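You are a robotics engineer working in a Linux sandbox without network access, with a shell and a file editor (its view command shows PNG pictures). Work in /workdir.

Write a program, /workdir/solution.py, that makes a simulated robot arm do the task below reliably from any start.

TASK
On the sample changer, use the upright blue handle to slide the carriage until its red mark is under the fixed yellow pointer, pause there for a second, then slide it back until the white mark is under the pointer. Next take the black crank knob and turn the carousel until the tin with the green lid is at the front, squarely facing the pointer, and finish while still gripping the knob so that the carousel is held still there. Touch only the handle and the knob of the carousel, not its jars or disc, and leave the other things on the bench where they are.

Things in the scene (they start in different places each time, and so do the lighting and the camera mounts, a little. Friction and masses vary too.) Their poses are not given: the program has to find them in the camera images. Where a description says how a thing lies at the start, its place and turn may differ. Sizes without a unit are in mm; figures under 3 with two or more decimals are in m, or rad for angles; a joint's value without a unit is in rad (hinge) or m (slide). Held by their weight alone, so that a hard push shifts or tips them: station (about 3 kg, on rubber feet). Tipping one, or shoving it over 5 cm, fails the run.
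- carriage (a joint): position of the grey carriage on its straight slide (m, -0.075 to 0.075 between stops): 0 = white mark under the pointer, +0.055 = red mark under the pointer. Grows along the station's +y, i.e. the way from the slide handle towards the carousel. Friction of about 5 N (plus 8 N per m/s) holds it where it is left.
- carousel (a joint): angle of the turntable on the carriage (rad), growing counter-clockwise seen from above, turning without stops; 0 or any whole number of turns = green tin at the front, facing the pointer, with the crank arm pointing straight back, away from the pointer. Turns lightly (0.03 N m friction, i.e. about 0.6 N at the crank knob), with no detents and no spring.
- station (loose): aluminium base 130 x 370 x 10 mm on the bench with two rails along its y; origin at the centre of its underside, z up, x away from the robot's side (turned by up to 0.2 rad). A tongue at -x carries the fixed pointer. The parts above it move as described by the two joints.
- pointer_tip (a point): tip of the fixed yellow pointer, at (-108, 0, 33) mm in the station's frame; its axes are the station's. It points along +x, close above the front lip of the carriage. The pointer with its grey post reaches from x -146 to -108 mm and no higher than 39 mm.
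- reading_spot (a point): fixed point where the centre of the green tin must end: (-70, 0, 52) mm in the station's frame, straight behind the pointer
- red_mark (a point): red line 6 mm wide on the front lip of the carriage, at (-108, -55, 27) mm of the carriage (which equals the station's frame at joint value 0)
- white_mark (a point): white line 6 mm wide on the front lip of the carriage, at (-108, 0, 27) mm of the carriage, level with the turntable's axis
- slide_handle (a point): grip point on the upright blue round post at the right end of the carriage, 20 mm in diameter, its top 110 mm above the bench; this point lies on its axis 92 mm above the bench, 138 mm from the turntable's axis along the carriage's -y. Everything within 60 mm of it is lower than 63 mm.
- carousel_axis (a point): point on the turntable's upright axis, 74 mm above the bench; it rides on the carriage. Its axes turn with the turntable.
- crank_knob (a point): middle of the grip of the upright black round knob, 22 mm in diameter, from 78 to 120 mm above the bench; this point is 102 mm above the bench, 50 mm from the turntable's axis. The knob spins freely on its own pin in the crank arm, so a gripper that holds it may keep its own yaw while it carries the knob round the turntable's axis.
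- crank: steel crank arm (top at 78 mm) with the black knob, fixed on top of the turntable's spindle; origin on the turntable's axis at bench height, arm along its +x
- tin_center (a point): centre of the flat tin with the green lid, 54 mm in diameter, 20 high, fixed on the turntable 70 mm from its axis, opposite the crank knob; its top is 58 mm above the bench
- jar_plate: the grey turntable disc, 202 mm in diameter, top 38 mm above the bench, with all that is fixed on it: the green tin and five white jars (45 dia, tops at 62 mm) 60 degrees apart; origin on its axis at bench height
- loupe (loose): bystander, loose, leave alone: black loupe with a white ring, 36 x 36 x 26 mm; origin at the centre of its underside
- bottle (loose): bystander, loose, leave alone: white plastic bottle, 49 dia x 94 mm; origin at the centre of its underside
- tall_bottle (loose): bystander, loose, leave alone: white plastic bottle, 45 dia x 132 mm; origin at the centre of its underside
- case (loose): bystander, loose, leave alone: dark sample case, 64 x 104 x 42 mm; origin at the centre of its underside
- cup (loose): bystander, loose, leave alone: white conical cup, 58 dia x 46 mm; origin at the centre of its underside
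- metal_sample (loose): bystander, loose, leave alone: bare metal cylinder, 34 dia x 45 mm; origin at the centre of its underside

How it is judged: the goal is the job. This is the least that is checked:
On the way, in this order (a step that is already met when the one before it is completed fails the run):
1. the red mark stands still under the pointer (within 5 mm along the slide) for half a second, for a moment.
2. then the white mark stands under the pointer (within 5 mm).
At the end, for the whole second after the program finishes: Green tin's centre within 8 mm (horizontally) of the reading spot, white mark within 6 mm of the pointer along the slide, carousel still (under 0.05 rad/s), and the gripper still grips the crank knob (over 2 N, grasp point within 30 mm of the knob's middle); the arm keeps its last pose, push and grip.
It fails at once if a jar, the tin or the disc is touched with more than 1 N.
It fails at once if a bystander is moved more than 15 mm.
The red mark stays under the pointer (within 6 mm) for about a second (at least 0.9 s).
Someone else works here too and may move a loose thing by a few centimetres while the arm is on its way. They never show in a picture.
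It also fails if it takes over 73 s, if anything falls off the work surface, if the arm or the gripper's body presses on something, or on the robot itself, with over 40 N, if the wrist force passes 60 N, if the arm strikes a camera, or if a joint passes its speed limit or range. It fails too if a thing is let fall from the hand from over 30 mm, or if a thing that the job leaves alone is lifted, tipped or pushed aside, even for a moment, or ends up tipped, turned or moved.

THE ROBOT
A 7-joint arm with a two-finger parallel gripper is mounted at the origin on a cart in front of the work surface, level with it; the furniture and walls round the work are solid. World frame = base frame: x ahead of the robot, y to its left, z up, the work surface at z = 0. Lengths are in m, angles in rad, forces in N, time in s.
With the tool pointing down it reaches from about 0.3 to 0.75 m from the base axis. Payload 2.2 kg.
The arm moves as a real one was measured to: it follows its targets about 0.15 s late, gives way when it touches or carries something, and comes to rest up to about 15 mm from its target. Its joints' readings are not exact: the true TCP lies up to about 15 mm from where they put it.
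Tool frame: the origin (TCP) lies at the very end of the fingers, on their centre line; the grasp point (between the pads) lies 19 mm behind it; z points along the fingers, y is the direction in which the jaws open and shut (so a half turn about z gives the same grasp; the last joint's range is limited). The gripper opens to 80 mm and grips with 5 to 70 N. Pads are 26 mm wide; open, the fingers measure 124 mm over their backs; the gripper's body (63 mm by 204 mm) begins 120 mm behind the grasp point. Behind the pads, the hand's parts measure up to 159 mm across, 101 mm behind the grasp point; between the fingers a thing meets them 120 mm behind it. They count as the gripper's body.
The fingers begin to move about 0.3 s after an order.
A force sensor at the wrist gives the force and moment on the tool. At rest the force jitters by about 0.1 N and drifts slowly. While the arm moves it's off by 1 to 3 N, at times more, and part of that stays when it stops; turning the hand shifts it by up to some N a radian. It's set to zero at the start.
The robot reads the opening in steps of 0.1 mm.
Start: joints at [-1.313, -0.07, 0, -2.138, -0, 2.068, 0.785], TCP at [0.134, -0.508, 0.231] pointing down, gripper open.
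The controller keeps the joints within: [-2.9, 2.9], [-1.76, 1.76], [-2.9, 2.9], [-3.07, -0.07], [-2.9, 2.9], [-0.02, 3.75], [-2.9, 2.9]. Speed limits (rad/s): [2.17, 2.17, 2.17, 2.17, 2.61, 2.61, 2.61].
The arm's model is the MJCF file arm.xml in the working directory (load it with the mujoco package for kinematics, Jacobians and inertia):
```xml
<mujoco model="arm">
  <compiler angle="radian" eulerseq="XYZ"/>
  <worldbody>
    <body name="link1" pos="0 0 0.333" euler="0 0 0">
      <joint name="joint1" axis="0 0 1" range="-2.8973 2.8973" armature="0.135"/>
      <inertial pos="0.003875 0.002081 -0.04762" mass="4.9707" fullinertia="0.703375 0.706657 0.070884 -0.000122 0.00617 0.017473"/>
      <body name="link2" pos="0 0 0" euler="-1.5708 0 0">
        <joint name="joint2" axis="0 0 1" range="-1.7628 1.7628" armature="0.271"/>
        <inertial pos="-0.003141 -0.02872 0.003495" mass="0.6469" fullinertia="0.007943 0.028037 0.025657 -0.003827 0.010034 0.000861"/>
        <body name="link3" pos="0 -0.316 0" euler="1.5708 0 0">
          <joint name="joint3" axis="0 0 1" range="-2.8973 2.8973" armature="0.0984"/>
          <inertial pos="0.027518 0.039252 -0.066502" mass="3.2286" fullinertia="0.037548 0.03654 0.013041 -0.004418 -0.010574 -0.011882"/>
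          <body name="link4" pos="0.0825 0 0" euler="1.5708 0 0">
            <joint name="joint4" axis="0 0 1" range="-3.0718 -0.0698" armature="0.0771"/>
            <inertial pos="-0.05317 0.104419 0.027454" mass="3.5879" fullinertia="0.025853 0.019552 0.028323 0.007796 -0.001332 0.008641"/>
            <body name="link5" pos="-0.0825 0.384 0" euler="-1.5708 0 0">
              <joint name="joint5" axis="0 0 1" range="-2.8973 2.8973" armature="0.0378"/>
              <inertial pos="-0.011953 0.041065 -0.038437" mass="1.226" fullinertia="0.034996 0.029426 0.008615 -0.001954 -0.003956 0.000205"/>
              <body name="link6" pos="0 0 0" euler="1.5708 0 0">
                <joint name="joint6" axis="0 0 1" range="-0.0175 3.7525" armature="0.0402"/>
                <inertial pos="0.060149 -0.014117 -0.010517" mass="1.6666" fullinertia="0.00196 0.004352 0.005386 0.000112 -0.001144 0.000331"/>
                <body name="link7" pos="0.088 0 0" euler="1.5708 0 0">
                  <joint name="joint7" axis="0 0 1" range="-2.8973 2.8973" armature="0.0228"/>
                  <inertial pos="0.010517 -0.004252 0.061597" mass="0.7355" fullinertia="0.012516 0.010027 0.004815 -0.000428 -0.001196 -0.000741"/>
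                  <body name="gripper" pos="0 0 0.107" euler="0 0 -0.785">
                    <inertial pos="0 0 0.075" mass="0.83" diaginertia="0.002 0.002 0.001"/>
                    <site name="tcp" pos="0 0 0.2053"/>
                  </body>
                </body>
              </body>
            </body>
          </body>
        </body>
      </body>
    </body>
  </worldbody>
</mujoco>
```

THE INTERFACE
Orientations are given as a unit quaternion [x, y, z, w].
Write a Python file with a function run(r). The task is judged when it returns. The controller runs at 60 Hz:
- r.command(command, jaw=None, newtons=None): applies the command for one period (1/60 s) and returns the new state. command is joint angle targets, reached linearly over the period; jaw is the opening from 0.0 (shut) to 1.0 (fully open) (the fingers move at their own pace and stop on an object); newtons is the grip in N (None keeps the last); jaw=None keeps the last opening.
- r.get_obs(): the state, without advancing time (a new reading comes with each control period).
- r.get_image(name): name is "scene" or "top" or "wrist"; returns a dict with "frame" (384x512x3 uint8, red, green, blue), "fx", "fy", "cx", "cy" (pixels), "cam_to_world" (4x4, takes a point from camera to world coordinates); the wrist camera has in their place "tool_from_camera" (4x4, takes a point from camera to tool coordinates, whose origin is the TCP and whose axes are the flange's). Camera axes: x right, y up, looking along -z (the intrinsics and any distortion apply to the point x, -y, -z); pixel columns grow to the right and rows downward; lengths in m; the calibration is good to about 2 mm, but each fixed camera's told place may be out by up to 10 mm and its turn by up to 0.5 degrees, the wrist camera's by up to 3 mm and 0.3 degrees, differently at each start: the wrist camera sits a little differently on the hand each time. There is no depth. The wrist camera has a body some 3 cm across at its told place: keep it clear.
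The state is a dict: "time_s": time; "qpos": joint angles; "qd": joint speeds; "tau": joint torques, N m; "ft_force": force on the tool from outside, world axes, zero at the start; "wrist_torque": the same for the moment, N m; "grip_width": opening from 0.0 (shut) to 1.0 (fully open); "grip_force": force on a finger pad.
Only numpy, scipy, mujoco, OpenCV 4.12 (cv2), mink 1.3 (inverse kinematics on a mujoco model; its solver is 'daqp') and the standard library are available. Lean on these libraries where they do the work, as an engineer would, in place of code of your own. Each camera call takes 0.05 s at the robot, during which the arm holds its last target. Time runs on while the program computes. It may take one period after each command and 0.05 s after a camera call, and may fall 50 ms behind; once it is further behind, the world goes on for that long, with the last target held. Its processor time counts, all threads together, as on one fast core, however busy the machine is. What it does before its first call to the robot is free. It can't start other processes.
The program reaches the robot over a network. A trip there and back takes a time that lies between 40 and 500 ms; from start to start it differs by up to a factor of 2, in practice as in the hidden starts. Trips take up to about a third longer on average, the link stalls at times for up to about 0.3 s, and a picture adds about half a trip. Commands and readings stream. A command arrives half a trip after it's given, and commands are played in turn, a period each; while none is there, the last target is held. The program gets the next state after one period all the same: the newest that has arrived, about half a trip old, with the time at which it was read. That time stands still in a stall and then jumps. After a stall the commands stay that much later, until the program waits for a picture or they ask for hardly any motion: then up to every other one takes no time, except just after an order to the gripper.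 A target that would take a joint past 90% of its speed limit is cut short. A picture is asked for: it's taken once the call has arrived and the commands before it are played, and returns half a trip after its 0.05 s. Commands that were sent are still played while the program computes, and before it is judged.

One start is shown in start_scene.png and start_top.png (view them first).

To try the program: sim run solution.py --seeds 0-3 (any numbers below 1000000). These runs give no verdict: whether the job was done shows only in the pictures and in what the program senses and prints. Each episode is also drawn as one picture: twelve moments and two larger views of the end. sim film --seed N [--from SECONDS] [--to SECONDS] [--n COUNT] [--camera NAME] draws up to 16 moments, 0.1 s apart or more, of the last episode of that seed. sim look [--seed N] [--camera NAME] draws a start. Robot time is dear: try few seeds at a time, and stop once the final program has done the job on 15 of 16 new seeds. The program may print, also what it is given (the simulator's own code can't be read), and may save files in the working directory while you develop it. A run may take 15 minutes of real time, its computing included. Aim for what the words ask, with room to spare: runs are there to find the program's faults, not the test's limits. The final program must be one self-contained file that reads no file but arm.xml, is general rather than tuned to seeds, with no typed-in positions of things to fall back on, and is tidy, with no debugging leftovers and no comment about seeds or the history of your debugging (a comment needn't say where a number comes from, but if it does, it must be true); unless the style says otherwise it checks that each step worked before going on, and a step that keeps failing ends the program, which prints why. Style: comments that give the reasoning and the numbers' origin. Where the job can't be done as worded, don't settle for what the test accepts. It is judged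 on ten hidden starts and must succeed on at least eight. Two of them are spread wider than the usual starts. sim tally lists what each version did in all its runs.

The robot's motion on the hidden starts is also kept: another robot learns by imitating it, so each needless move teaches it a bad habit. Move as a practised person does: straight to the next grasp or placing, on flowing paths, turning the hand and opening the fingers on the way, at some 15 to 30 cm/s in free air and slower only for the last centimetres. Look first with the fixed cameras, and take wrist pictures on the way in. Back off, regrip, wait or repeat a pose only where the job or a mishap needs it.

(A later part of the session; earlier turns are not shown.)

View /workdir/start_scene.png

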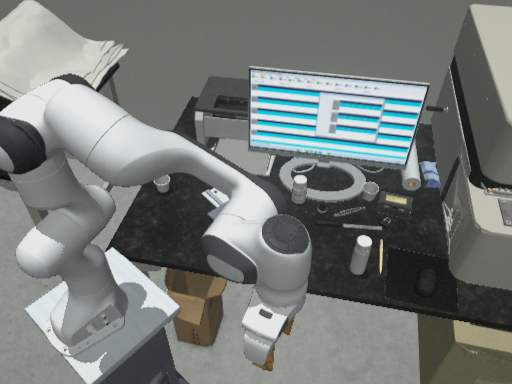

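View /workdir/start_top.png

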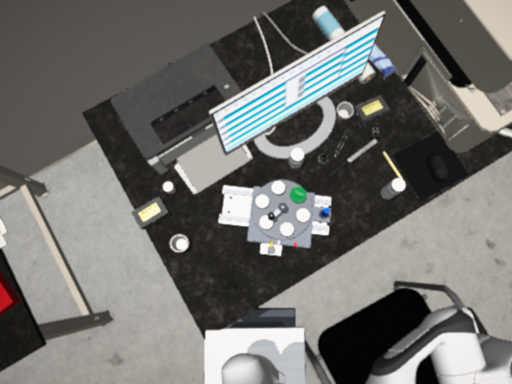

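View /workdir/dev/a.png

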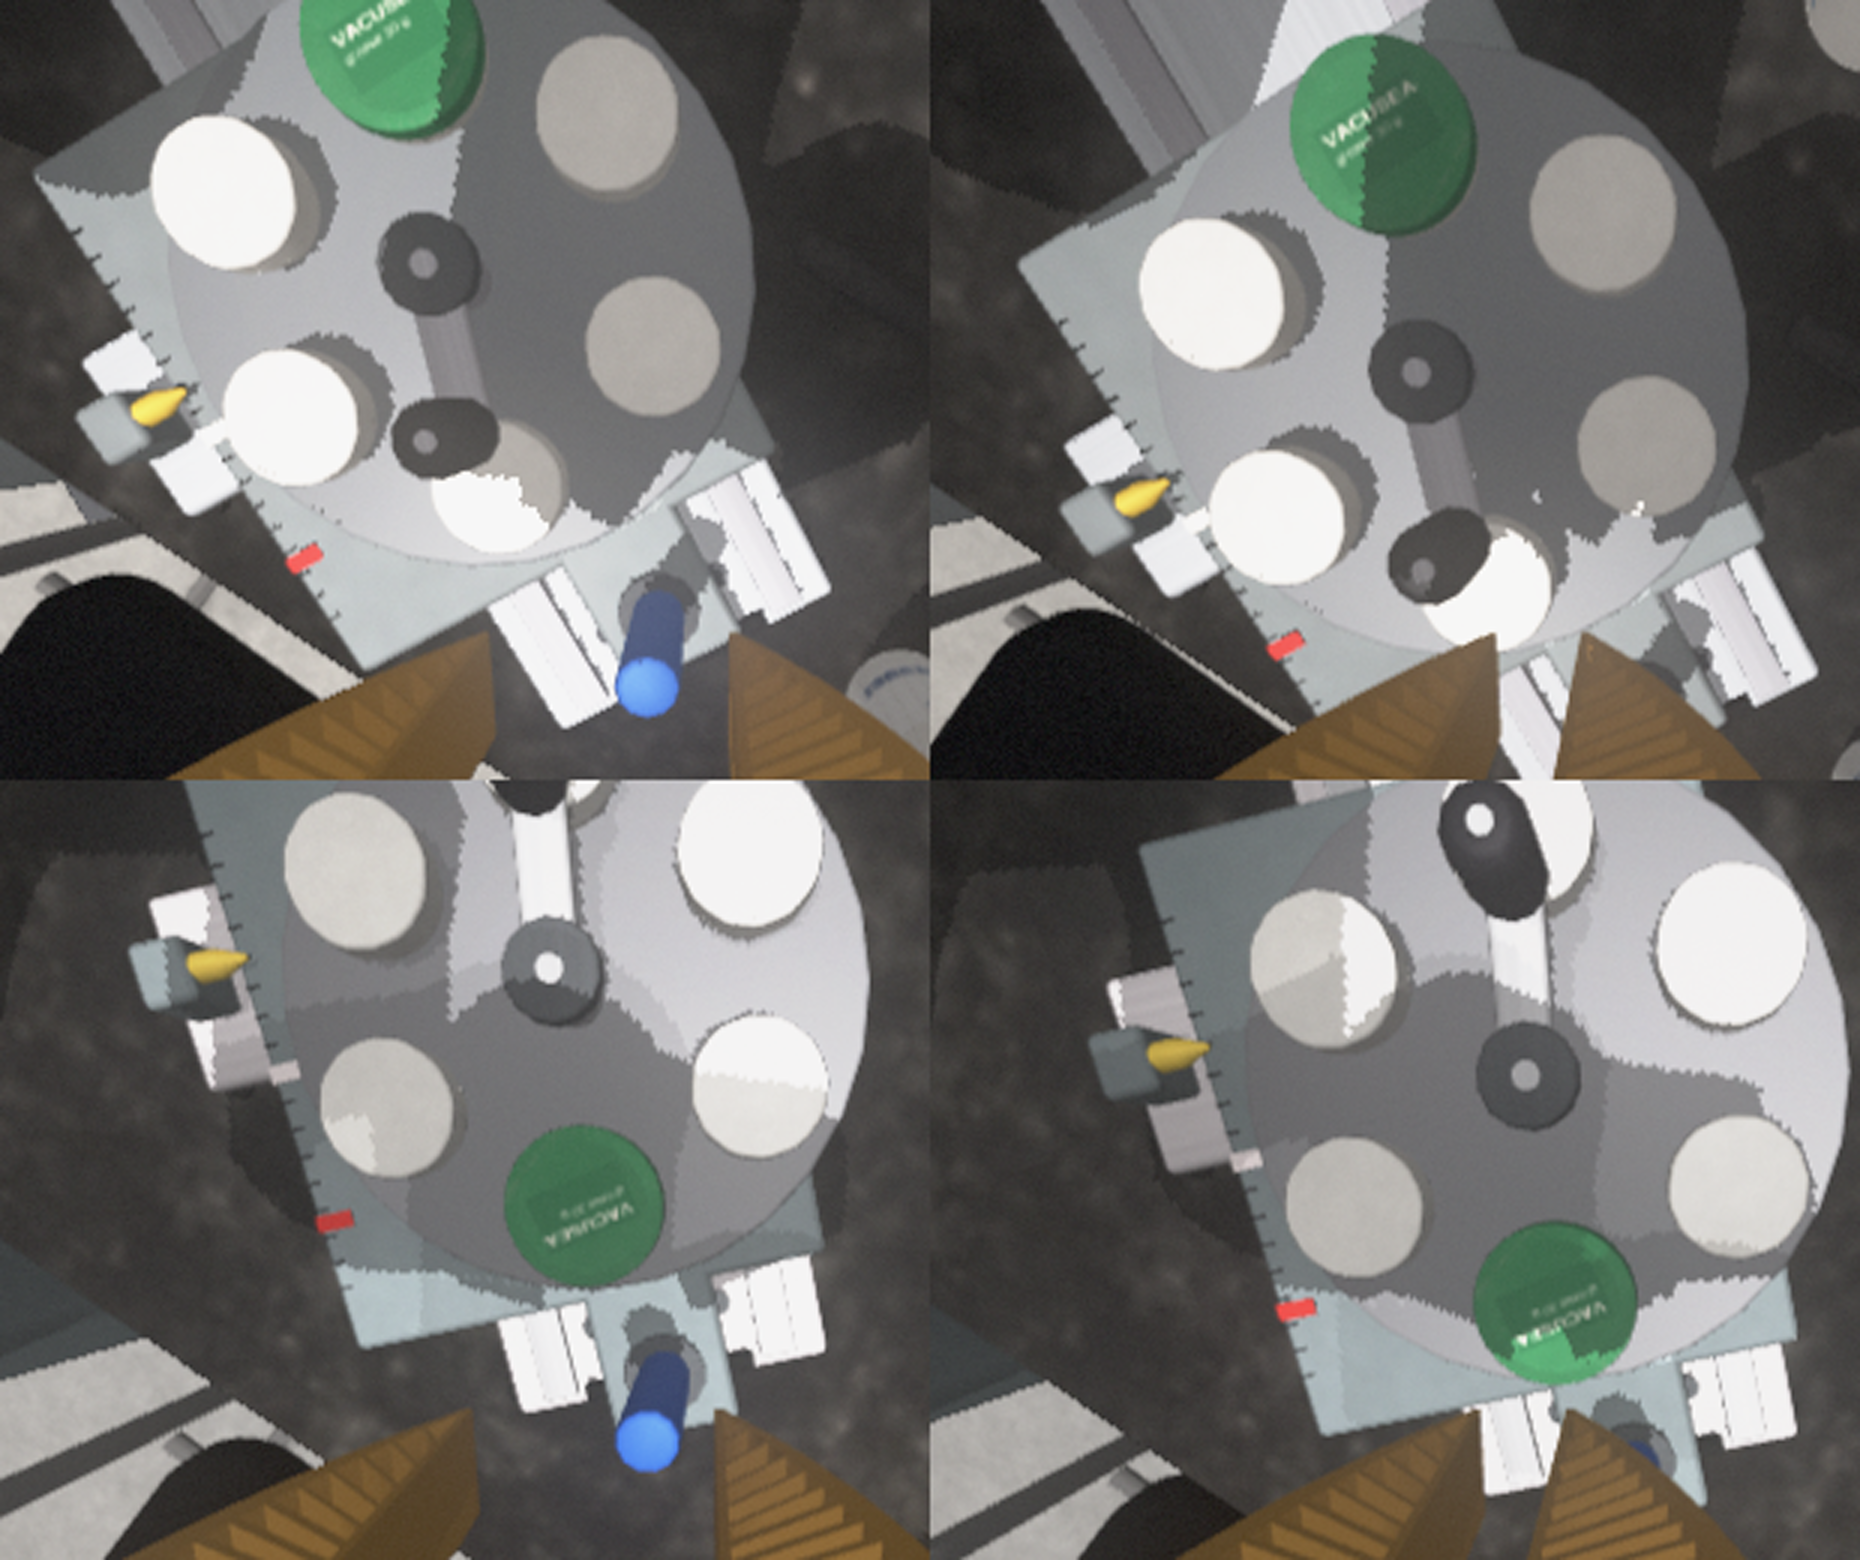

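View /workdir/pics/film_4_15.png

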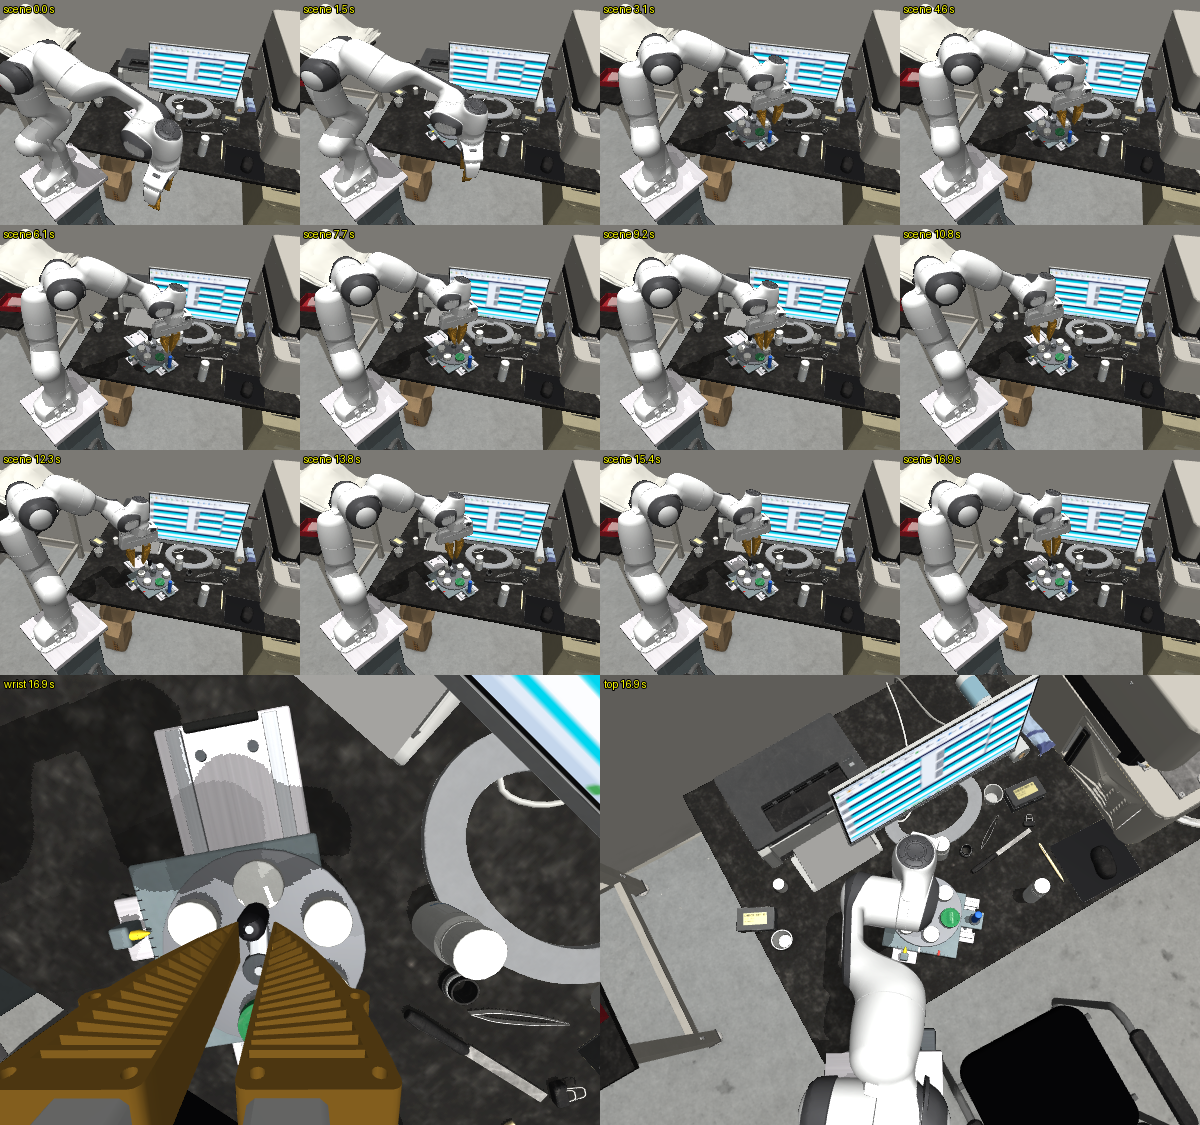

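```bash
cd /workdir; cat > dev/ident.py <<'E'
import pickle,glob,numpy as np,sys,mujoco
sys.path.insert(0,'dev')
from explore import *
np.set_printoptions(precision=2,suppress=True,linewidth=220)
A=[];B=[];QD=[];TF=[];L=[]
for f in sorted(glob.glob('dev/ex_*.pkl')):
    log,ims=pickle.load(open(f,'rb'));rows=[]
    for i,(q,o) in enumerate(log):
        P,M,J=fk(o['qpos']);d.qvel[:]=o['qd'];mujoco.mj_forward(m,d);t=o['tau']-d.qfrc_bias
        rows.append((J,t));QD.append(o['qd']);TF.append(t)
        if i>30 and np.abs(q-log[i-30][0]).max()<1e-5:
            e=q-o['qpos'];A.append(np.c_[np.diag(e),J[:3].T@J[:3]@e,J[3:].T@J[3:]@e,np.eye(7)]);B.append(t)
    L.append((log,rows))
A=np.vstack(A);B=np.hstack(B);x=np.linalg.lstsq(A,B,rcond=None)[0];print(x,np.std(A@x-B))
Kq=np.diag([40,30,50,25,35,25,10.]);Kx=np.diag([750]*3+[15.]*3)
for log,rows in L:
  for lag in range(3,12):
    A=[];B=[]
    for i in range(20,190):
        J,t=rows[i];o=log[i][1];e=log[i-lag][0]-o['qpos'];v=o['qd']
        A.append(np.c_[np.diag(e),J[:3].T@J[:3]@e,J[3:].T@J[3:]@e,np.eye(7),np.diag(v),J[:3].T@J[:3]@v,J[3:].T@J[3:]@v]);B.append(t)
    A=np.vstack(A);B=A[:,:16]@x-np.hstack(B);y=np.linalg.lstsq(A[:,16:],B,rcond=None)[0];print(lag,y,np.std(A[:,16:]@y-B))
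QD=np.array(QD);TF=np.array(TF)
for j in range(7):
    p=TF[QD[:,j]>.015,j];n=TF[QD[:,j]<-.015,j]
    if len(p) and len(n):print(j,len(p),len(n),round((np.mean(p)-np.mean(n))/2,2),round((np.mean(p)+np.mean(n))/2,2))
for f in sorted(glob.glob('dev/ex_*.pkl')):
    log,ims=pickle.load(open(f,'rb'))
    for n,c,o,k in ims[1:3]:
        h=cv2.cvtColor(c['frame'],cv2.COLOR_RGB2HSV);a=h[230:];b=h[:200,:150]
        for z in (a,b):
            z=z[(z[...,1]>110)&(z[...,0]>8)&(z[...,0]<40)&(z[...,2]>40)]
            if len(z):print(np.percentile(z,[1,50,99],axis=0).T.ravel(),end='')
        print()
E
python dev/ident.py
```

```text
[  47.06   49.11   44.4    49.35 2161.08   20.25   18.59  222.21    5.86    0.18   -0.89    0.19    0.38    0.03    0.06   -0.06] 0.14932188539310923
3 [ 10.15  10.55 -34.35  13.49 -85.55   5.92   4.41  33.52   1.55] 0.6309683671716513
4 [  9.07   9.86 -47.23  12.67 -71.7    5.27   4.06  30.6    1.49] 0.5816536976355654
5 [  8.01   9.15 -58.88  11.84 -59.02   4.66   3.72  27.62   1.43] 0.5486972213503577
6 [  6.97   8.42 -69.26  11.   -47.53   4.08   3.38  24.55   1.36] 0.5313124010817477
7 [  5.97   7.69 -78.35  10.15 -37.26   3.52   3.04  21.42   1.29] 0.5274130634121851
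8 [  4.98   6.94 -86.14   9.3  -28.23   2.99   2.7   18.22   1.21] 0.5339672654569247
9 [  4.03   6.19 -92.62   8.45 -20.45   2.49   2.37  14.94   1.13] 0.5476219825308118
10 [  3.1    5.42 -97.76   7.6  -13.96   2.03   2.05  11.6    1.05] 0.5652528462027452
11 [   2.21    4.64 -101.55    6.74   -8.77    1.59    1.73    8.19    0.96] 0.5842575374011623
3 [ 11.16   9.12  -0.96  12.53 -89.58   5.63   4.89  35.93   1.46] 0.542587320186484
4 [ 10.15   8.57 -14.05  12.   -94.61   5.1    4.51  32.72   1.42] 0.4598628509973229
5 [  9.16   8.   -26.03  11.43 -99.26   4.59   4.14  29.46   1.37] 0.393921956168224
6 [   8.18    7.39  -36.88   10.83 -103.51    4.09    3.78   26.15    1.32] 0.3480060655755855
7 [   7.21    6.77  -46.59   10.2  -107.36    3.61    3.41   22.8     1.26] 0.32423150203896695
8 [   6.27    6.12  -55.16    9.54 -110.8     3.14    3.06   19.4     1.2 ] 0.3214823877095531
9 [   5.34    5.44  -62.55    8.85 -113.8     2.69    2.71   15.95    1.14] 0.3349663291433708
10 [   4.44    4.74  -68.78    8.14 -116.36    2.26    2.36   12.47    1.07] 0.35835839151628435
11 [   3.55    4.02  -73.82    7.41 -118.47    1.84    2.02    8.94    0.99] 0.38612030787599405
0 632 156 0.66 0.2
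1 456 247 1.24 -1.84
2 155 89 1.24 0.42
3 375 327 0.94 0.71
5 300 67 0.92 0.0
6 285 411 0.48 0.03
[ 16.  17.  18. 116. 145. 157. 110. 131. 162.]
[ 16.  17.  18. 113. 146. 159.  93. 112. 136.][ 21.    25.    29.   114.12 145.   157.   154.   241.   247.  ]
[ 16.  17.  24. 115. 148. 159.  93. 141. 246.]
[ 16.  18.  19. 120. 149. 162.  77.  97. 152.][ 22.    23.    25.   113.   151.   156.   113.12 203.5  225.  ]
```

```bash
cd /workdir; cat > dev/ident.py <<'E'
import pickle,glob,numpy as np,sys,mujoco
sys.path.insert(0,'dev')
from explore import *
np.set_printoptions(precision=2,suppress=True,linewidth=220)
Kq=np.diag([40,30,50,25,35,25,10.]);Kx=np.diag([750]*3+[15.]*3)
for f in sorted(glob.glob('dev/ex_*.pkl')):
    log,ims=pickle.load(open(f,'rb'))
    for k in sorted(set(k for *_,k in ims)):
        q,o=log[max(k-1,0)];P,M,J=fk(o['qpos']);mujoco.mj_forward(m,d);t=o['tau']-d.qfrc_bias
        print(t,(Kq+J.T@Kx@J)@(q-o['qpos']))
# moving joints only: K e = D qd + M qdd + friction + bias, and tau = K e - D qd
for fi,f in enumerate(sorted(glob.glob('dev/ex_*.pkl'))):
  log,ims=pickle.load(open(f,'rb'))
  for lag in range(3,11):
    A=[];B=[]
    for i in range(210,len(log)):
        o=log[i][1];P,M,J=fk(o['qpos']);d.qvel[:]=o['qd'];mujoco.mj_forward(m,d);t=o['tau']-d.qfrc_bias
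        e=log[i-lag][0]-o['qpos'];v=o['qd']
        A.append(np.c_[np.diag(e),J[:3].T@J[:3]@e,J[3:].T@J[3:]@e,-np.diag(v),-J[:3].T@J[:3]@v,-J[3:].T@J[3:]@v,np.eye(7),J[2]]);B.append(t)
    A=np.vstack(A);A[:,[4,13]]=0;B=np.hstack(B);y=np.linalg.lstsq(A,B,rcond=None)[0];print(lag,y[:9],y[9:18],y[18:],round(np.std(A@y-B),3))
E
python dev/ident.py
```

```text
[ 0.   -1.05  0.01  0.41  0.01  0.08 -0.05] [-0.01 -0.76 -0.01  0.6  -0.    0.17  0.  ]
[ 0.93 -0.9  -0.39  1.7  -0.19 -0.86 -0.5 ] [ 0.36 -0.56 -0.97  0.81 -0.35 -1.38 -0.45]
[ 0.9  -1.67 -0.42  1.6  -0.2   0.27 -0.51] [ 0.37 -1.89 -0.95  2.23 -0.35  0.76 -0.45]
[ 0.89 -3.04 -0.34 -0.24  0.17  0.94  0.47] [ 0.62 -2.77 -0.57  0.89  0.24  1.39  0.53]
[ 0.14 -1.    0.55  1.65 -0.13  0.12 -0.49] [ 0.25 -1.29  0.66  2.21 -0.08  0.62 -0.45]
[ 0.22 -2.14 -0.39 -0.26  0.2   0.92  0.5 ] [ 0.24 -2.06 -0.38  1.18  0.28  1.6   0.55]
[ 0.88 -1.27  0.5   1.17  0.24 -0.9   0.49] [ 0.74 -0.65  0.43  0.02  0.44 -1.68  0.55]
[ 0.   -1.04  0.    0.4   0.02  0.08 -0.04] [-0.   -0.77 -0.    0.6  -0.    0.17  0.  ]
[ 1.05 -0.8  -0.36  1.62 -0.18  0.46 -0.49] [ 0.91 -1.31 -0.5   2.71 -0.18  1.32 -0.45]
[ 1.02 -1.44 -0.37  0.94 -0.19  0.93 -0.49] [ 0.87 -1.91 -0.54  2.59 -0.2   2.   -0.45]
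[ 0.43 -2.72 -0.34 -0.32  0.18  0.91  0.46] [ 0.4  -2.51 -0.38  1.01  0.29  1.44  0.51]
[-0.04 -0.77  0.5   1.58 -0.16  0.61 -0.49] [ 0.02 -1.4   0.56  2.93 -0.16  1.62 -0.45]
[ 0.28 -1.8  -0.44 -0.29  0.22  0.9   0.49] [ 0.39 -1.79 -0.37  1.26  0.35  1.65  0.55]
[ 0.8  -0.75  0.48  1.46  0.22 -0.91  0.5 ] [ 0.72 -0.32  0.43  0.33  0.46 -1.56  0.55]
3 [ 49.59  52.17  50.08  22.01  -0.    24.33  21.67 127.95   2.73] [  8.48   8.01 -10.42   4.83   0.     3.84   2.81  10.83  -1.41] [ 0.2   1.23  0.26 -1.19  0.02 -0.22 -0.07  4.01] 0.287
4 [ 51.27  56.16  49.85  25.04   0.    24.57  21.59 145.86   3.18] [  7.98   8.37 -10.69   5.34  -0.     3.89   2.59  11.37  -1.2 ] [ 0.2   1.63  0.26 -1.48  0.02 -0.28 -0.06  4.59] 0.273
5 [ 52.18  60.18  49.63  28.19  -0.    24.67  21.22 164.49   3.81] [  7.29   8.63 -11.16   5.78   0.     3.83   2.31  11.43  -1.  ] [ 0.2   2.09  0.27 -1.81  0.02 -0.35 -0.06  5.25] 0.262
6 [ 52.25  64.14  49.48  31.3    0.    24.62  20.59 182.49   4.6 ] [  6.43   8.75 -11.86   6.11   0.     3.65   1.98  10.86  -0.83] [ 0.21  2.6   0.27 -2.17  0.02 -0.42 -0.06  6.  ] 0.255
7 [ 51.5   67.89  49.41  34.16  -0.    24.46  19.73 198.21   5.5 ] [  5.46   8.69 -12.8    6.28  -0.     3.37   1.62   9.5   -0.7 ] [ 0.22  3.15  0.28 -2.57  0.02 -0.51 -0.05  6.82] 0.253
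8 [ 50.05  71.26  49.43  36.53   0.    24.2   18.72 210.09   6.46] [  4.42   8.42 -13.95   6.24   0.     3.     1.24   7.36  -0.62] [ 0.23  3.72  0.29 -2.98  0.02 -0.59 -0.05  7.7 ] 0.259
9 [ 48.1   74.07  49.52  38.24  -0.    23.91  17.63 217.15   7.39] [  3.38   7.92 -15.25   5.99  -0.     2.57   0.87   4.56  -0.57] [ 0.25  4.3   0.31 -3.4   0.02 -0.68 -0.05  8.62] 0.27
10 [ 45.9   76.15  49.63  39.18   0.    23.61  16.55 219.36   8.23] [  2.38   7.18 -16.59   5.53  -0.     2.12   0.5    1.3   -0.54] [ 0.27  4.85  0.32 -3.81  0.02 -0.76 -0.05  9.51] 0.285
3 [36.41 43.02 51.04 23.25 -0.   23.63 19.16 52.9   3.82] [  8.21   7.18 -14.36   5.91  -0.     0.9    3.03  -0.19  -3.17] [ 0.15 -0.34  0.22  0.    0.01  0.06 -0.09  1.39] 0.329
4 [37.88 46.31 51.24 25.82 -0.   23.83 19.76 60.55  3.99] [  8.06   7.62 -14.51   6.41  -0.     1.21   3.01   0.45  -3.14] [ 0.14 -0.07  0.22 -0.19  0.01  0.01 -0.09  1.82] 0.318
5 [38.7  49.73 51.5  28.53  0.   23.97 20.11 68.69  4.29] [  7.73   8.   -14.68   6.87  -0.     1.47   2.9    0.93  -3.13] [ 0.14  0.24  0.22 -0.43  0.01 -0.04 -0.09  2.34] 0.308
6 [38.75 53.23 51.8  31.32 -0.   24.06 20.19 76.67  4.71] [  7.23   8.31 -14.89   7.28   0.     1.66   2.72   1.13  -3.14] [ 0.14  0.61  0.22 -0.7   0.   -0.1  -0.09  2.95] 0.301
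7 [38.   56.73 52.15 34.07  0.   24.09 19.96 83.68  5.23] [  6.57   8.51 -15.13   7.58   0.     1.77   2.46   0.93  -3.17] [ 0.15  1.02  0.22 -1.01  0.   -0.17 -0.08  3.65] 0.297
8 [36.54 60.12 52.51 36.64 -0.   24.07 19.42 88.87  5.84] [  5.82   8.57 -15.39   7.75   0.     1.78   2.13   0.26  -3.21] [ 0.16  1.48  0.22 -1.35  0.   -0.25 -0.08  4.43] 0.296
9 [34.54 63.28 52.84 38.84  0.   24.04 18.62 91.6   6.49] [  5.02   8.47 -15.63   7.74   0.     1.7    1.75  -0.85  -3.26] [ 0.17  1.97  0.23 -1.72 -0.   -0.33 -0.07  5.29] 0.3
10 [32.27 66.05 53.11 40.54 -0.   24.   17.62 91.59  7.15] [  4.23   8.18 -15.83   7.54   0.     1.53   1.34  -2.32  -3.31] [ 0.18  2.48  0.23 -2.12 -0.   -0.41 -0.07  6.21] 0.307
```

```bash
cd /workdir; cat > dev/ident.py <<'E'
import pickle,glob,numpy as np,sys,mujoco
sys.path.insert(0,'dev')
from explore import *
np.set_printoptions(precision=2,suppress=True,linewidth=220)
A=[];B=[]
for f in sorted(glob.glob('dev/ex_*.pkl')):
    log,ims=pickle.load(open(f,'rb'))
    for k in sorted(set(k for *_,k in ims)):
        q,o=log[max(k-1,0)];P,M,J=fk(o['qpos']);mujoco.mj_forward(m,d);t=o['tau']-d.qfrc_bias
        e=q-o['qpos']
        if k:A.append(np.c_[np.diag(e),J[:3].T*(J[:3]@e),J[3:].T*(J[3:]@e),np.eye(7)]);B.append(t)
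A=np.vstack(A);A[:,4]=0;B=np.hstack(B);x=np.linalg.lstsq(A,B,rcond=None)[0];print(x,np.std(A@x-B));print((A@x-B).reshape(-1,7))
for fi,f in enumerate(sorted(glob.glob('dev/ex_*.pkl'))):
  log,ims=pickle.load(open(f,'rb'));Q=np.array([l[0] for l in log]);rows=[]
  for q,o in log:
    P,M,J=fk(o['qpos']);d.qvel[:]=o['qd'];mujoco.mj_forward(m,d);rows.append((J,o['tau']-d.qfrc_bias))
  for lag in range(3,16):
    A=[];B=[]
    for i in range(210,len(log)):
        o=log[i][1];J,t=rows[i];e=Q[i-lag]-o['qpos'];v=o['qd']
        A.append(np.c_[np.diag(v),J[:3].T@J[:3]@v,J[3:].T@J[3:]@v]);B.append(np.c_[np.diag(e),J[:3].T*(J[:3]@e),J[3:].T*(J[3:]@e),np.eye(7)]@x-t)
    A=np.vstack(A);A[:,4]=0;B=np.hstack(B);y=np.linalg.lstsq(A,B,rcond=None)[0];print(lag,y,round(np.std(A@y-B),3))
  V=np.array([l[1]['qd'] for l in log])[:190,6];P=np.array([l[1]['qpos'] for l in log])[:190,6];W=np.gradient(P)*60
  print('qd lag',[round(np.std(V[k+20:170+k]-W[20:170]),3) for k in range(10)])
E
python dev/ident.py
```

```text
[ 49.56  55.88  42.09  44.48  -0.    24.98  10.78 239.84 423.71 711.67  -3.12  -0.71  14.12   0.19  -0.18   0.21  -0.15  -0.02  -0.03  -0.05] 0.06629207263635929
[[ 0.05  0.02  0.08  0.08 -0.01 -0.    0.  ]
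 [-0.14 -0.01 -0.11  0.04 -0.06  0.03  0.01]
 [-0.1  -0.01 -0.06 -0.11  0.06 -0.03  0.  ]
 [ 0.02  0.01  0.01  0.02 -0.06  0.02 -0.  ]
 [ 0.14  0.03  0.12  0.03  0.02 -0.01 -0.01]
 [-0.15 -0.01 -0.11 -0.02  0.08 -0.03  0.01]
 [-0.01  0.   -0.03 -0.02 -0.06  0.03 -0.  ]
 [ 0.    0.03 -0.04 -0.02 -0.05  0.02 -0.  ]
 [ 0.11 -0.02  0.09  0.05  0.05 -0.01 -0.  ]
 [-0.02  0.   -0.   -0.05 -0.08  0.02 -0.01]
 [ 0.23  0.    0.18  0.07  0.02 -0.01  0.  ]
 [-0.14 -0.05 -0.15 -0.07  0.09 -0.02 -0.  ]]
3 [ 8.68 13.21 24.41  7.14  0.   11.2   1.78 52.64  2.21] 0.494
4 [ 7.88 12.28 19.12  6.85  0.   10.02  1.56 47.19  1.7 ] 0.413
5 [ 7.05 11.33 14.18  6.55  0.    8.82  1.35 41.57  1.26] 0.343
6 [ 6.2  10.36  9.6   6.22  0.    7.62  1.13 35.78  0.87] 0.289
7 [ 5.33  9.37  5.39  5.87  0.    6.42  0.92 29.83  0.55] 0.253
8 [ 4.44  8.37  1.58  5.49  0.    5.23  0.72 23.74  0.3 ] 0.236
9 [ 3.54  7.36 -1.84  5.1   0.    4.05  0.52 17.51  0.13] 0.238
10 [ 2.62  6.34 -4.85  4.68 -0.    2.89  0.32 11.17  0.02] 0.253
11 [ 1.68  5.32 -7.46  4.24 -0.    1.74  0.13  4.73 -0.  ] 0.275
12 [ 0.73  4.29 -9.66  3.77 -0.    0.62 -0.05 -1.79  0.05] 0.299
13 [ -0.23   3.26 -11.46   3.28  -0.    -0.47  -0.23  -8.38   0.18] 0.323
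14 [ -1.2    2.23 -12.87   2.76  -0.    -1.52  -0.39 -15.02   0.4 ] 0.346
15 [ -2.18   1.21 -13.88   2.22  -0.    -2.53  -0.55 -21.68   0.7 ] 0.366
qd lag [np.float64(0.114), np.float64(0.113), np.float64(0.12), np.float64(0.13), np.float64(0.143), np.float64(0.156), np.float64(0.171), np.float64(0.185), np.float64(0.195), np.float64(0.203)]
3 [11.41 15.78  5.41  6.74 -0.    6.42  2.41 67.04  3.34] 0.76
4 [10.74 14.99  1.27  6.5  -0.    5.65  2.18 62.47  2.4 ] 0.677
5 [10.04 14.18 -2.62  6.24 -0.    4.9   1.96 57.71  1.52] 0.604
6 [ 9.32 13.34 -6.25  5.97 -0.    4.15  1.73 52.76  0.7 ] 0.544
7 [ 8.58 12.47 -9.59  5.69 -0.    3.43  1.51 47.62 -0.06] 0.498
8 [  7.81  11.58 -12.64   5.39  -0.     2.72   1.28  42.31  -0.75] 0.467
9 [  7.02  10.67 -15.36   5.08  -0.     2.04   1.06  36.84  -1.36] 0.45
10 [  6.21   9.74 -17.75   4.76  -0.     1.37   0.85  31.21  -1.89] 0.446
11 [  5.38   8.79 -19.8    4.41  -0.     0.73   0.63  25.45  -2.35] 0.453
12 [  4.54   7.83 -21.49   4.06  -0.     0.11   0.43  19.56  -2.72] 0.467
13 [  3.68   6.85 -22.82   3.68  -0.    -0.49   0.22  13.55  -3.  ] 0.486
14 [  2.8    5.86 -23.79   3.29  -0.    -1.05   0.03   7.46  -3.19] 0.507
15 [  1.92   4.86 -24.41   2.88  -0.    -1.6   -0.16   1.28  -3.3 ] 0.529
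qd lag [np.float64(0.141), np.float64(0.142), np.float64(0.144), np.float64(0.149), np.float64(0.156), np.float64(0.164), np.float64(0.172), np.float64(0.181), np.float64(0.193), np.float64(0.205)]
```

```bash
cd /workdir; sed -i 's/^A=\[\];B=\[\]$/m.site_pos[0]=0;A=[];B=[]/' dev/ident.py; python dev/ident.py
```

```text
[ 39.89  28.03  50.26  23.43   0.    25.51  10.79 828.1  763.31 776.03  15.17  15.19  14.1   -0.02  -0.13  -0.01  -0.16   0.    -0.04  -0.05] 0.021776148585637155
[[-0.07 -0.   -0.06 -0.05  0.   -0.01  0.  ]
 [-0.   -0.01  0.01 -0.02  0.    0.    0.01]
 [ 0.02 -0.01  0.03  0.02 -0.02 -0.01  0.  ]
 [ 0.    0.   -0.   -0.01  0.01  0.01 -0.  ]
 [ 0.02  0.    0.02 -0.   -0.01 -0.01 -0.01]
 [-0.05 -0.01 -0.05 -0.01 -0.02 -0.01  0.01]
 [ 0.02  0.02  0.02  0.03  0.02  0.03 -0.  ]
 [ 0.03  0.02  0.02  0.02  0.02  0.01 -0.  ]
 [-0.   -0.   -0.01 -0.03  0.   -0.01 -0.  ]
 [ 0.03 -0.    0.04  0.05  0.01  0.03 -0.01]
 [ 0.04  0.01  0.03 -0.02 -0.01 -0.01  0.  ]
 [-0.04 -0.01 -0.04  0.02  0.   -0.01 -0.  ]]
3 [ 8.71  8.53 58.86  7.18  0.    3.14  2.43 88.6   6.95] 0.585
4 [ 7.97  8.1  50.05  6.9   0.    2.73  2.15 79.09  5.99] 0.477
5 [ 7.22  7.66 41.81  6.59  0.    2.32  1.88 69.24  5.13] 0.384
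6 [ 6.46  7.23 34.18  6.26  0.    1.9   1.61 59.06  4.36] 0.31
7 [ 5.7   6.8  27.17  5.9   0.    1.47  1.36 48.56  3.69] 0.259
8 [ 4.93  6.38 20.82  5.53  0.    1.05  1.11 37.78  3.12] 0.235
9 [ 4.16  5.97 15.13  5.12  0.    0.63  0.87 26.74  2.67] 0.238
10 [ 3.39  5.56 10.13  4.7   0.    0.22  0.64 15.45  2.34] 0.257
11 [ 2.62  5.16  5.82  4.25  0.   -0.19  0.43  3.95  2.12] 0.285
12 [ 1.85  4.78  2.21  3.77  0.   -0.58  0.22 -7.73  2.02] 0.314
13 [  1.08   4.4   -0.71   3.27  -0.    -0.97   0.03 -19.57   2.05] 0.341
14 [  0.32   4.04  -2.94   2.74  -0.    -1.33  -0.15 -31.53   2.2 ] 0.365
15 [ -0.44   3.7   -4.49   2.18  -0.    -1.68  -0.31 -43.59   2.48] 0.387
qd lag [np.float64(0.114), np.float64(0.113), np.float64(0.12), np.float64(0.13), np.float64(0.143), np.float64(0.156), np.float64(0.171), np.float64(0.185), np.float64(0.195), np.float64(0.203)]
3 [  9.47   9.25  22.69   8.63  -0.     6.03   3.14 121.71   9.98] 1.028
4 [  8.85   8.86  15.35   8.3   -0.     5.44   2.83 113.85   8.27] 0.921
5 [  8.22   8.47   8.49   7.96  -0.     4.86   2.53 105.59   6.66] 0.83
6 [ 7.58  8.08  2.16  7.61 -0.    4.28  2.23 96.94  5.15] 0.756
7 [ 6.93  7.68 -3.63  7.24 -0.    3.71  1.93 87.91  3.76] 0.7
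8 [ 6.28  7.28 -8.83  6.85 -0.    3.14  1.64 78.52  2.5 ] 0.663
9 [  5.62   6.88 -13.4    6.45  -0.     2.57   1.37  68.77   1.36] 0.644
10 [  4.96   6.49 -17.33   6.03  -0.     2.02   1.1   58.7    0.36] 0.64
11 [  4.3    6.09 -20.58   5.59  -0.     1.47   0.84  48.33  -0.5 ] 0.647
12 [  3.63   5.7  -23.15   5.13   0.     0.92   0.59  37.67  -1.21] 0.663
13 [  2.97   5.3  -25.01   4.65   0.     0.39   0.36  26.75  -1.78] 0.684
14 [  2.31   4.92 -26.17   4.16   0.    -0.14   0.14  15.6   -2.2 ] 0.708
15 [  1.65   4.54 -26.63   3.64   0.    -0.66  -0.07   4.25  -2.46] 0.732
qd lag [np.float64(0.141), np.float64(0.142), np.float64(0.144), np.float64(0.149), np.float64(0.156), np.float64(0.164), np.float64(0.172), np.float64(0.181), np.float64(0.193), np.float64(0.205)]
```

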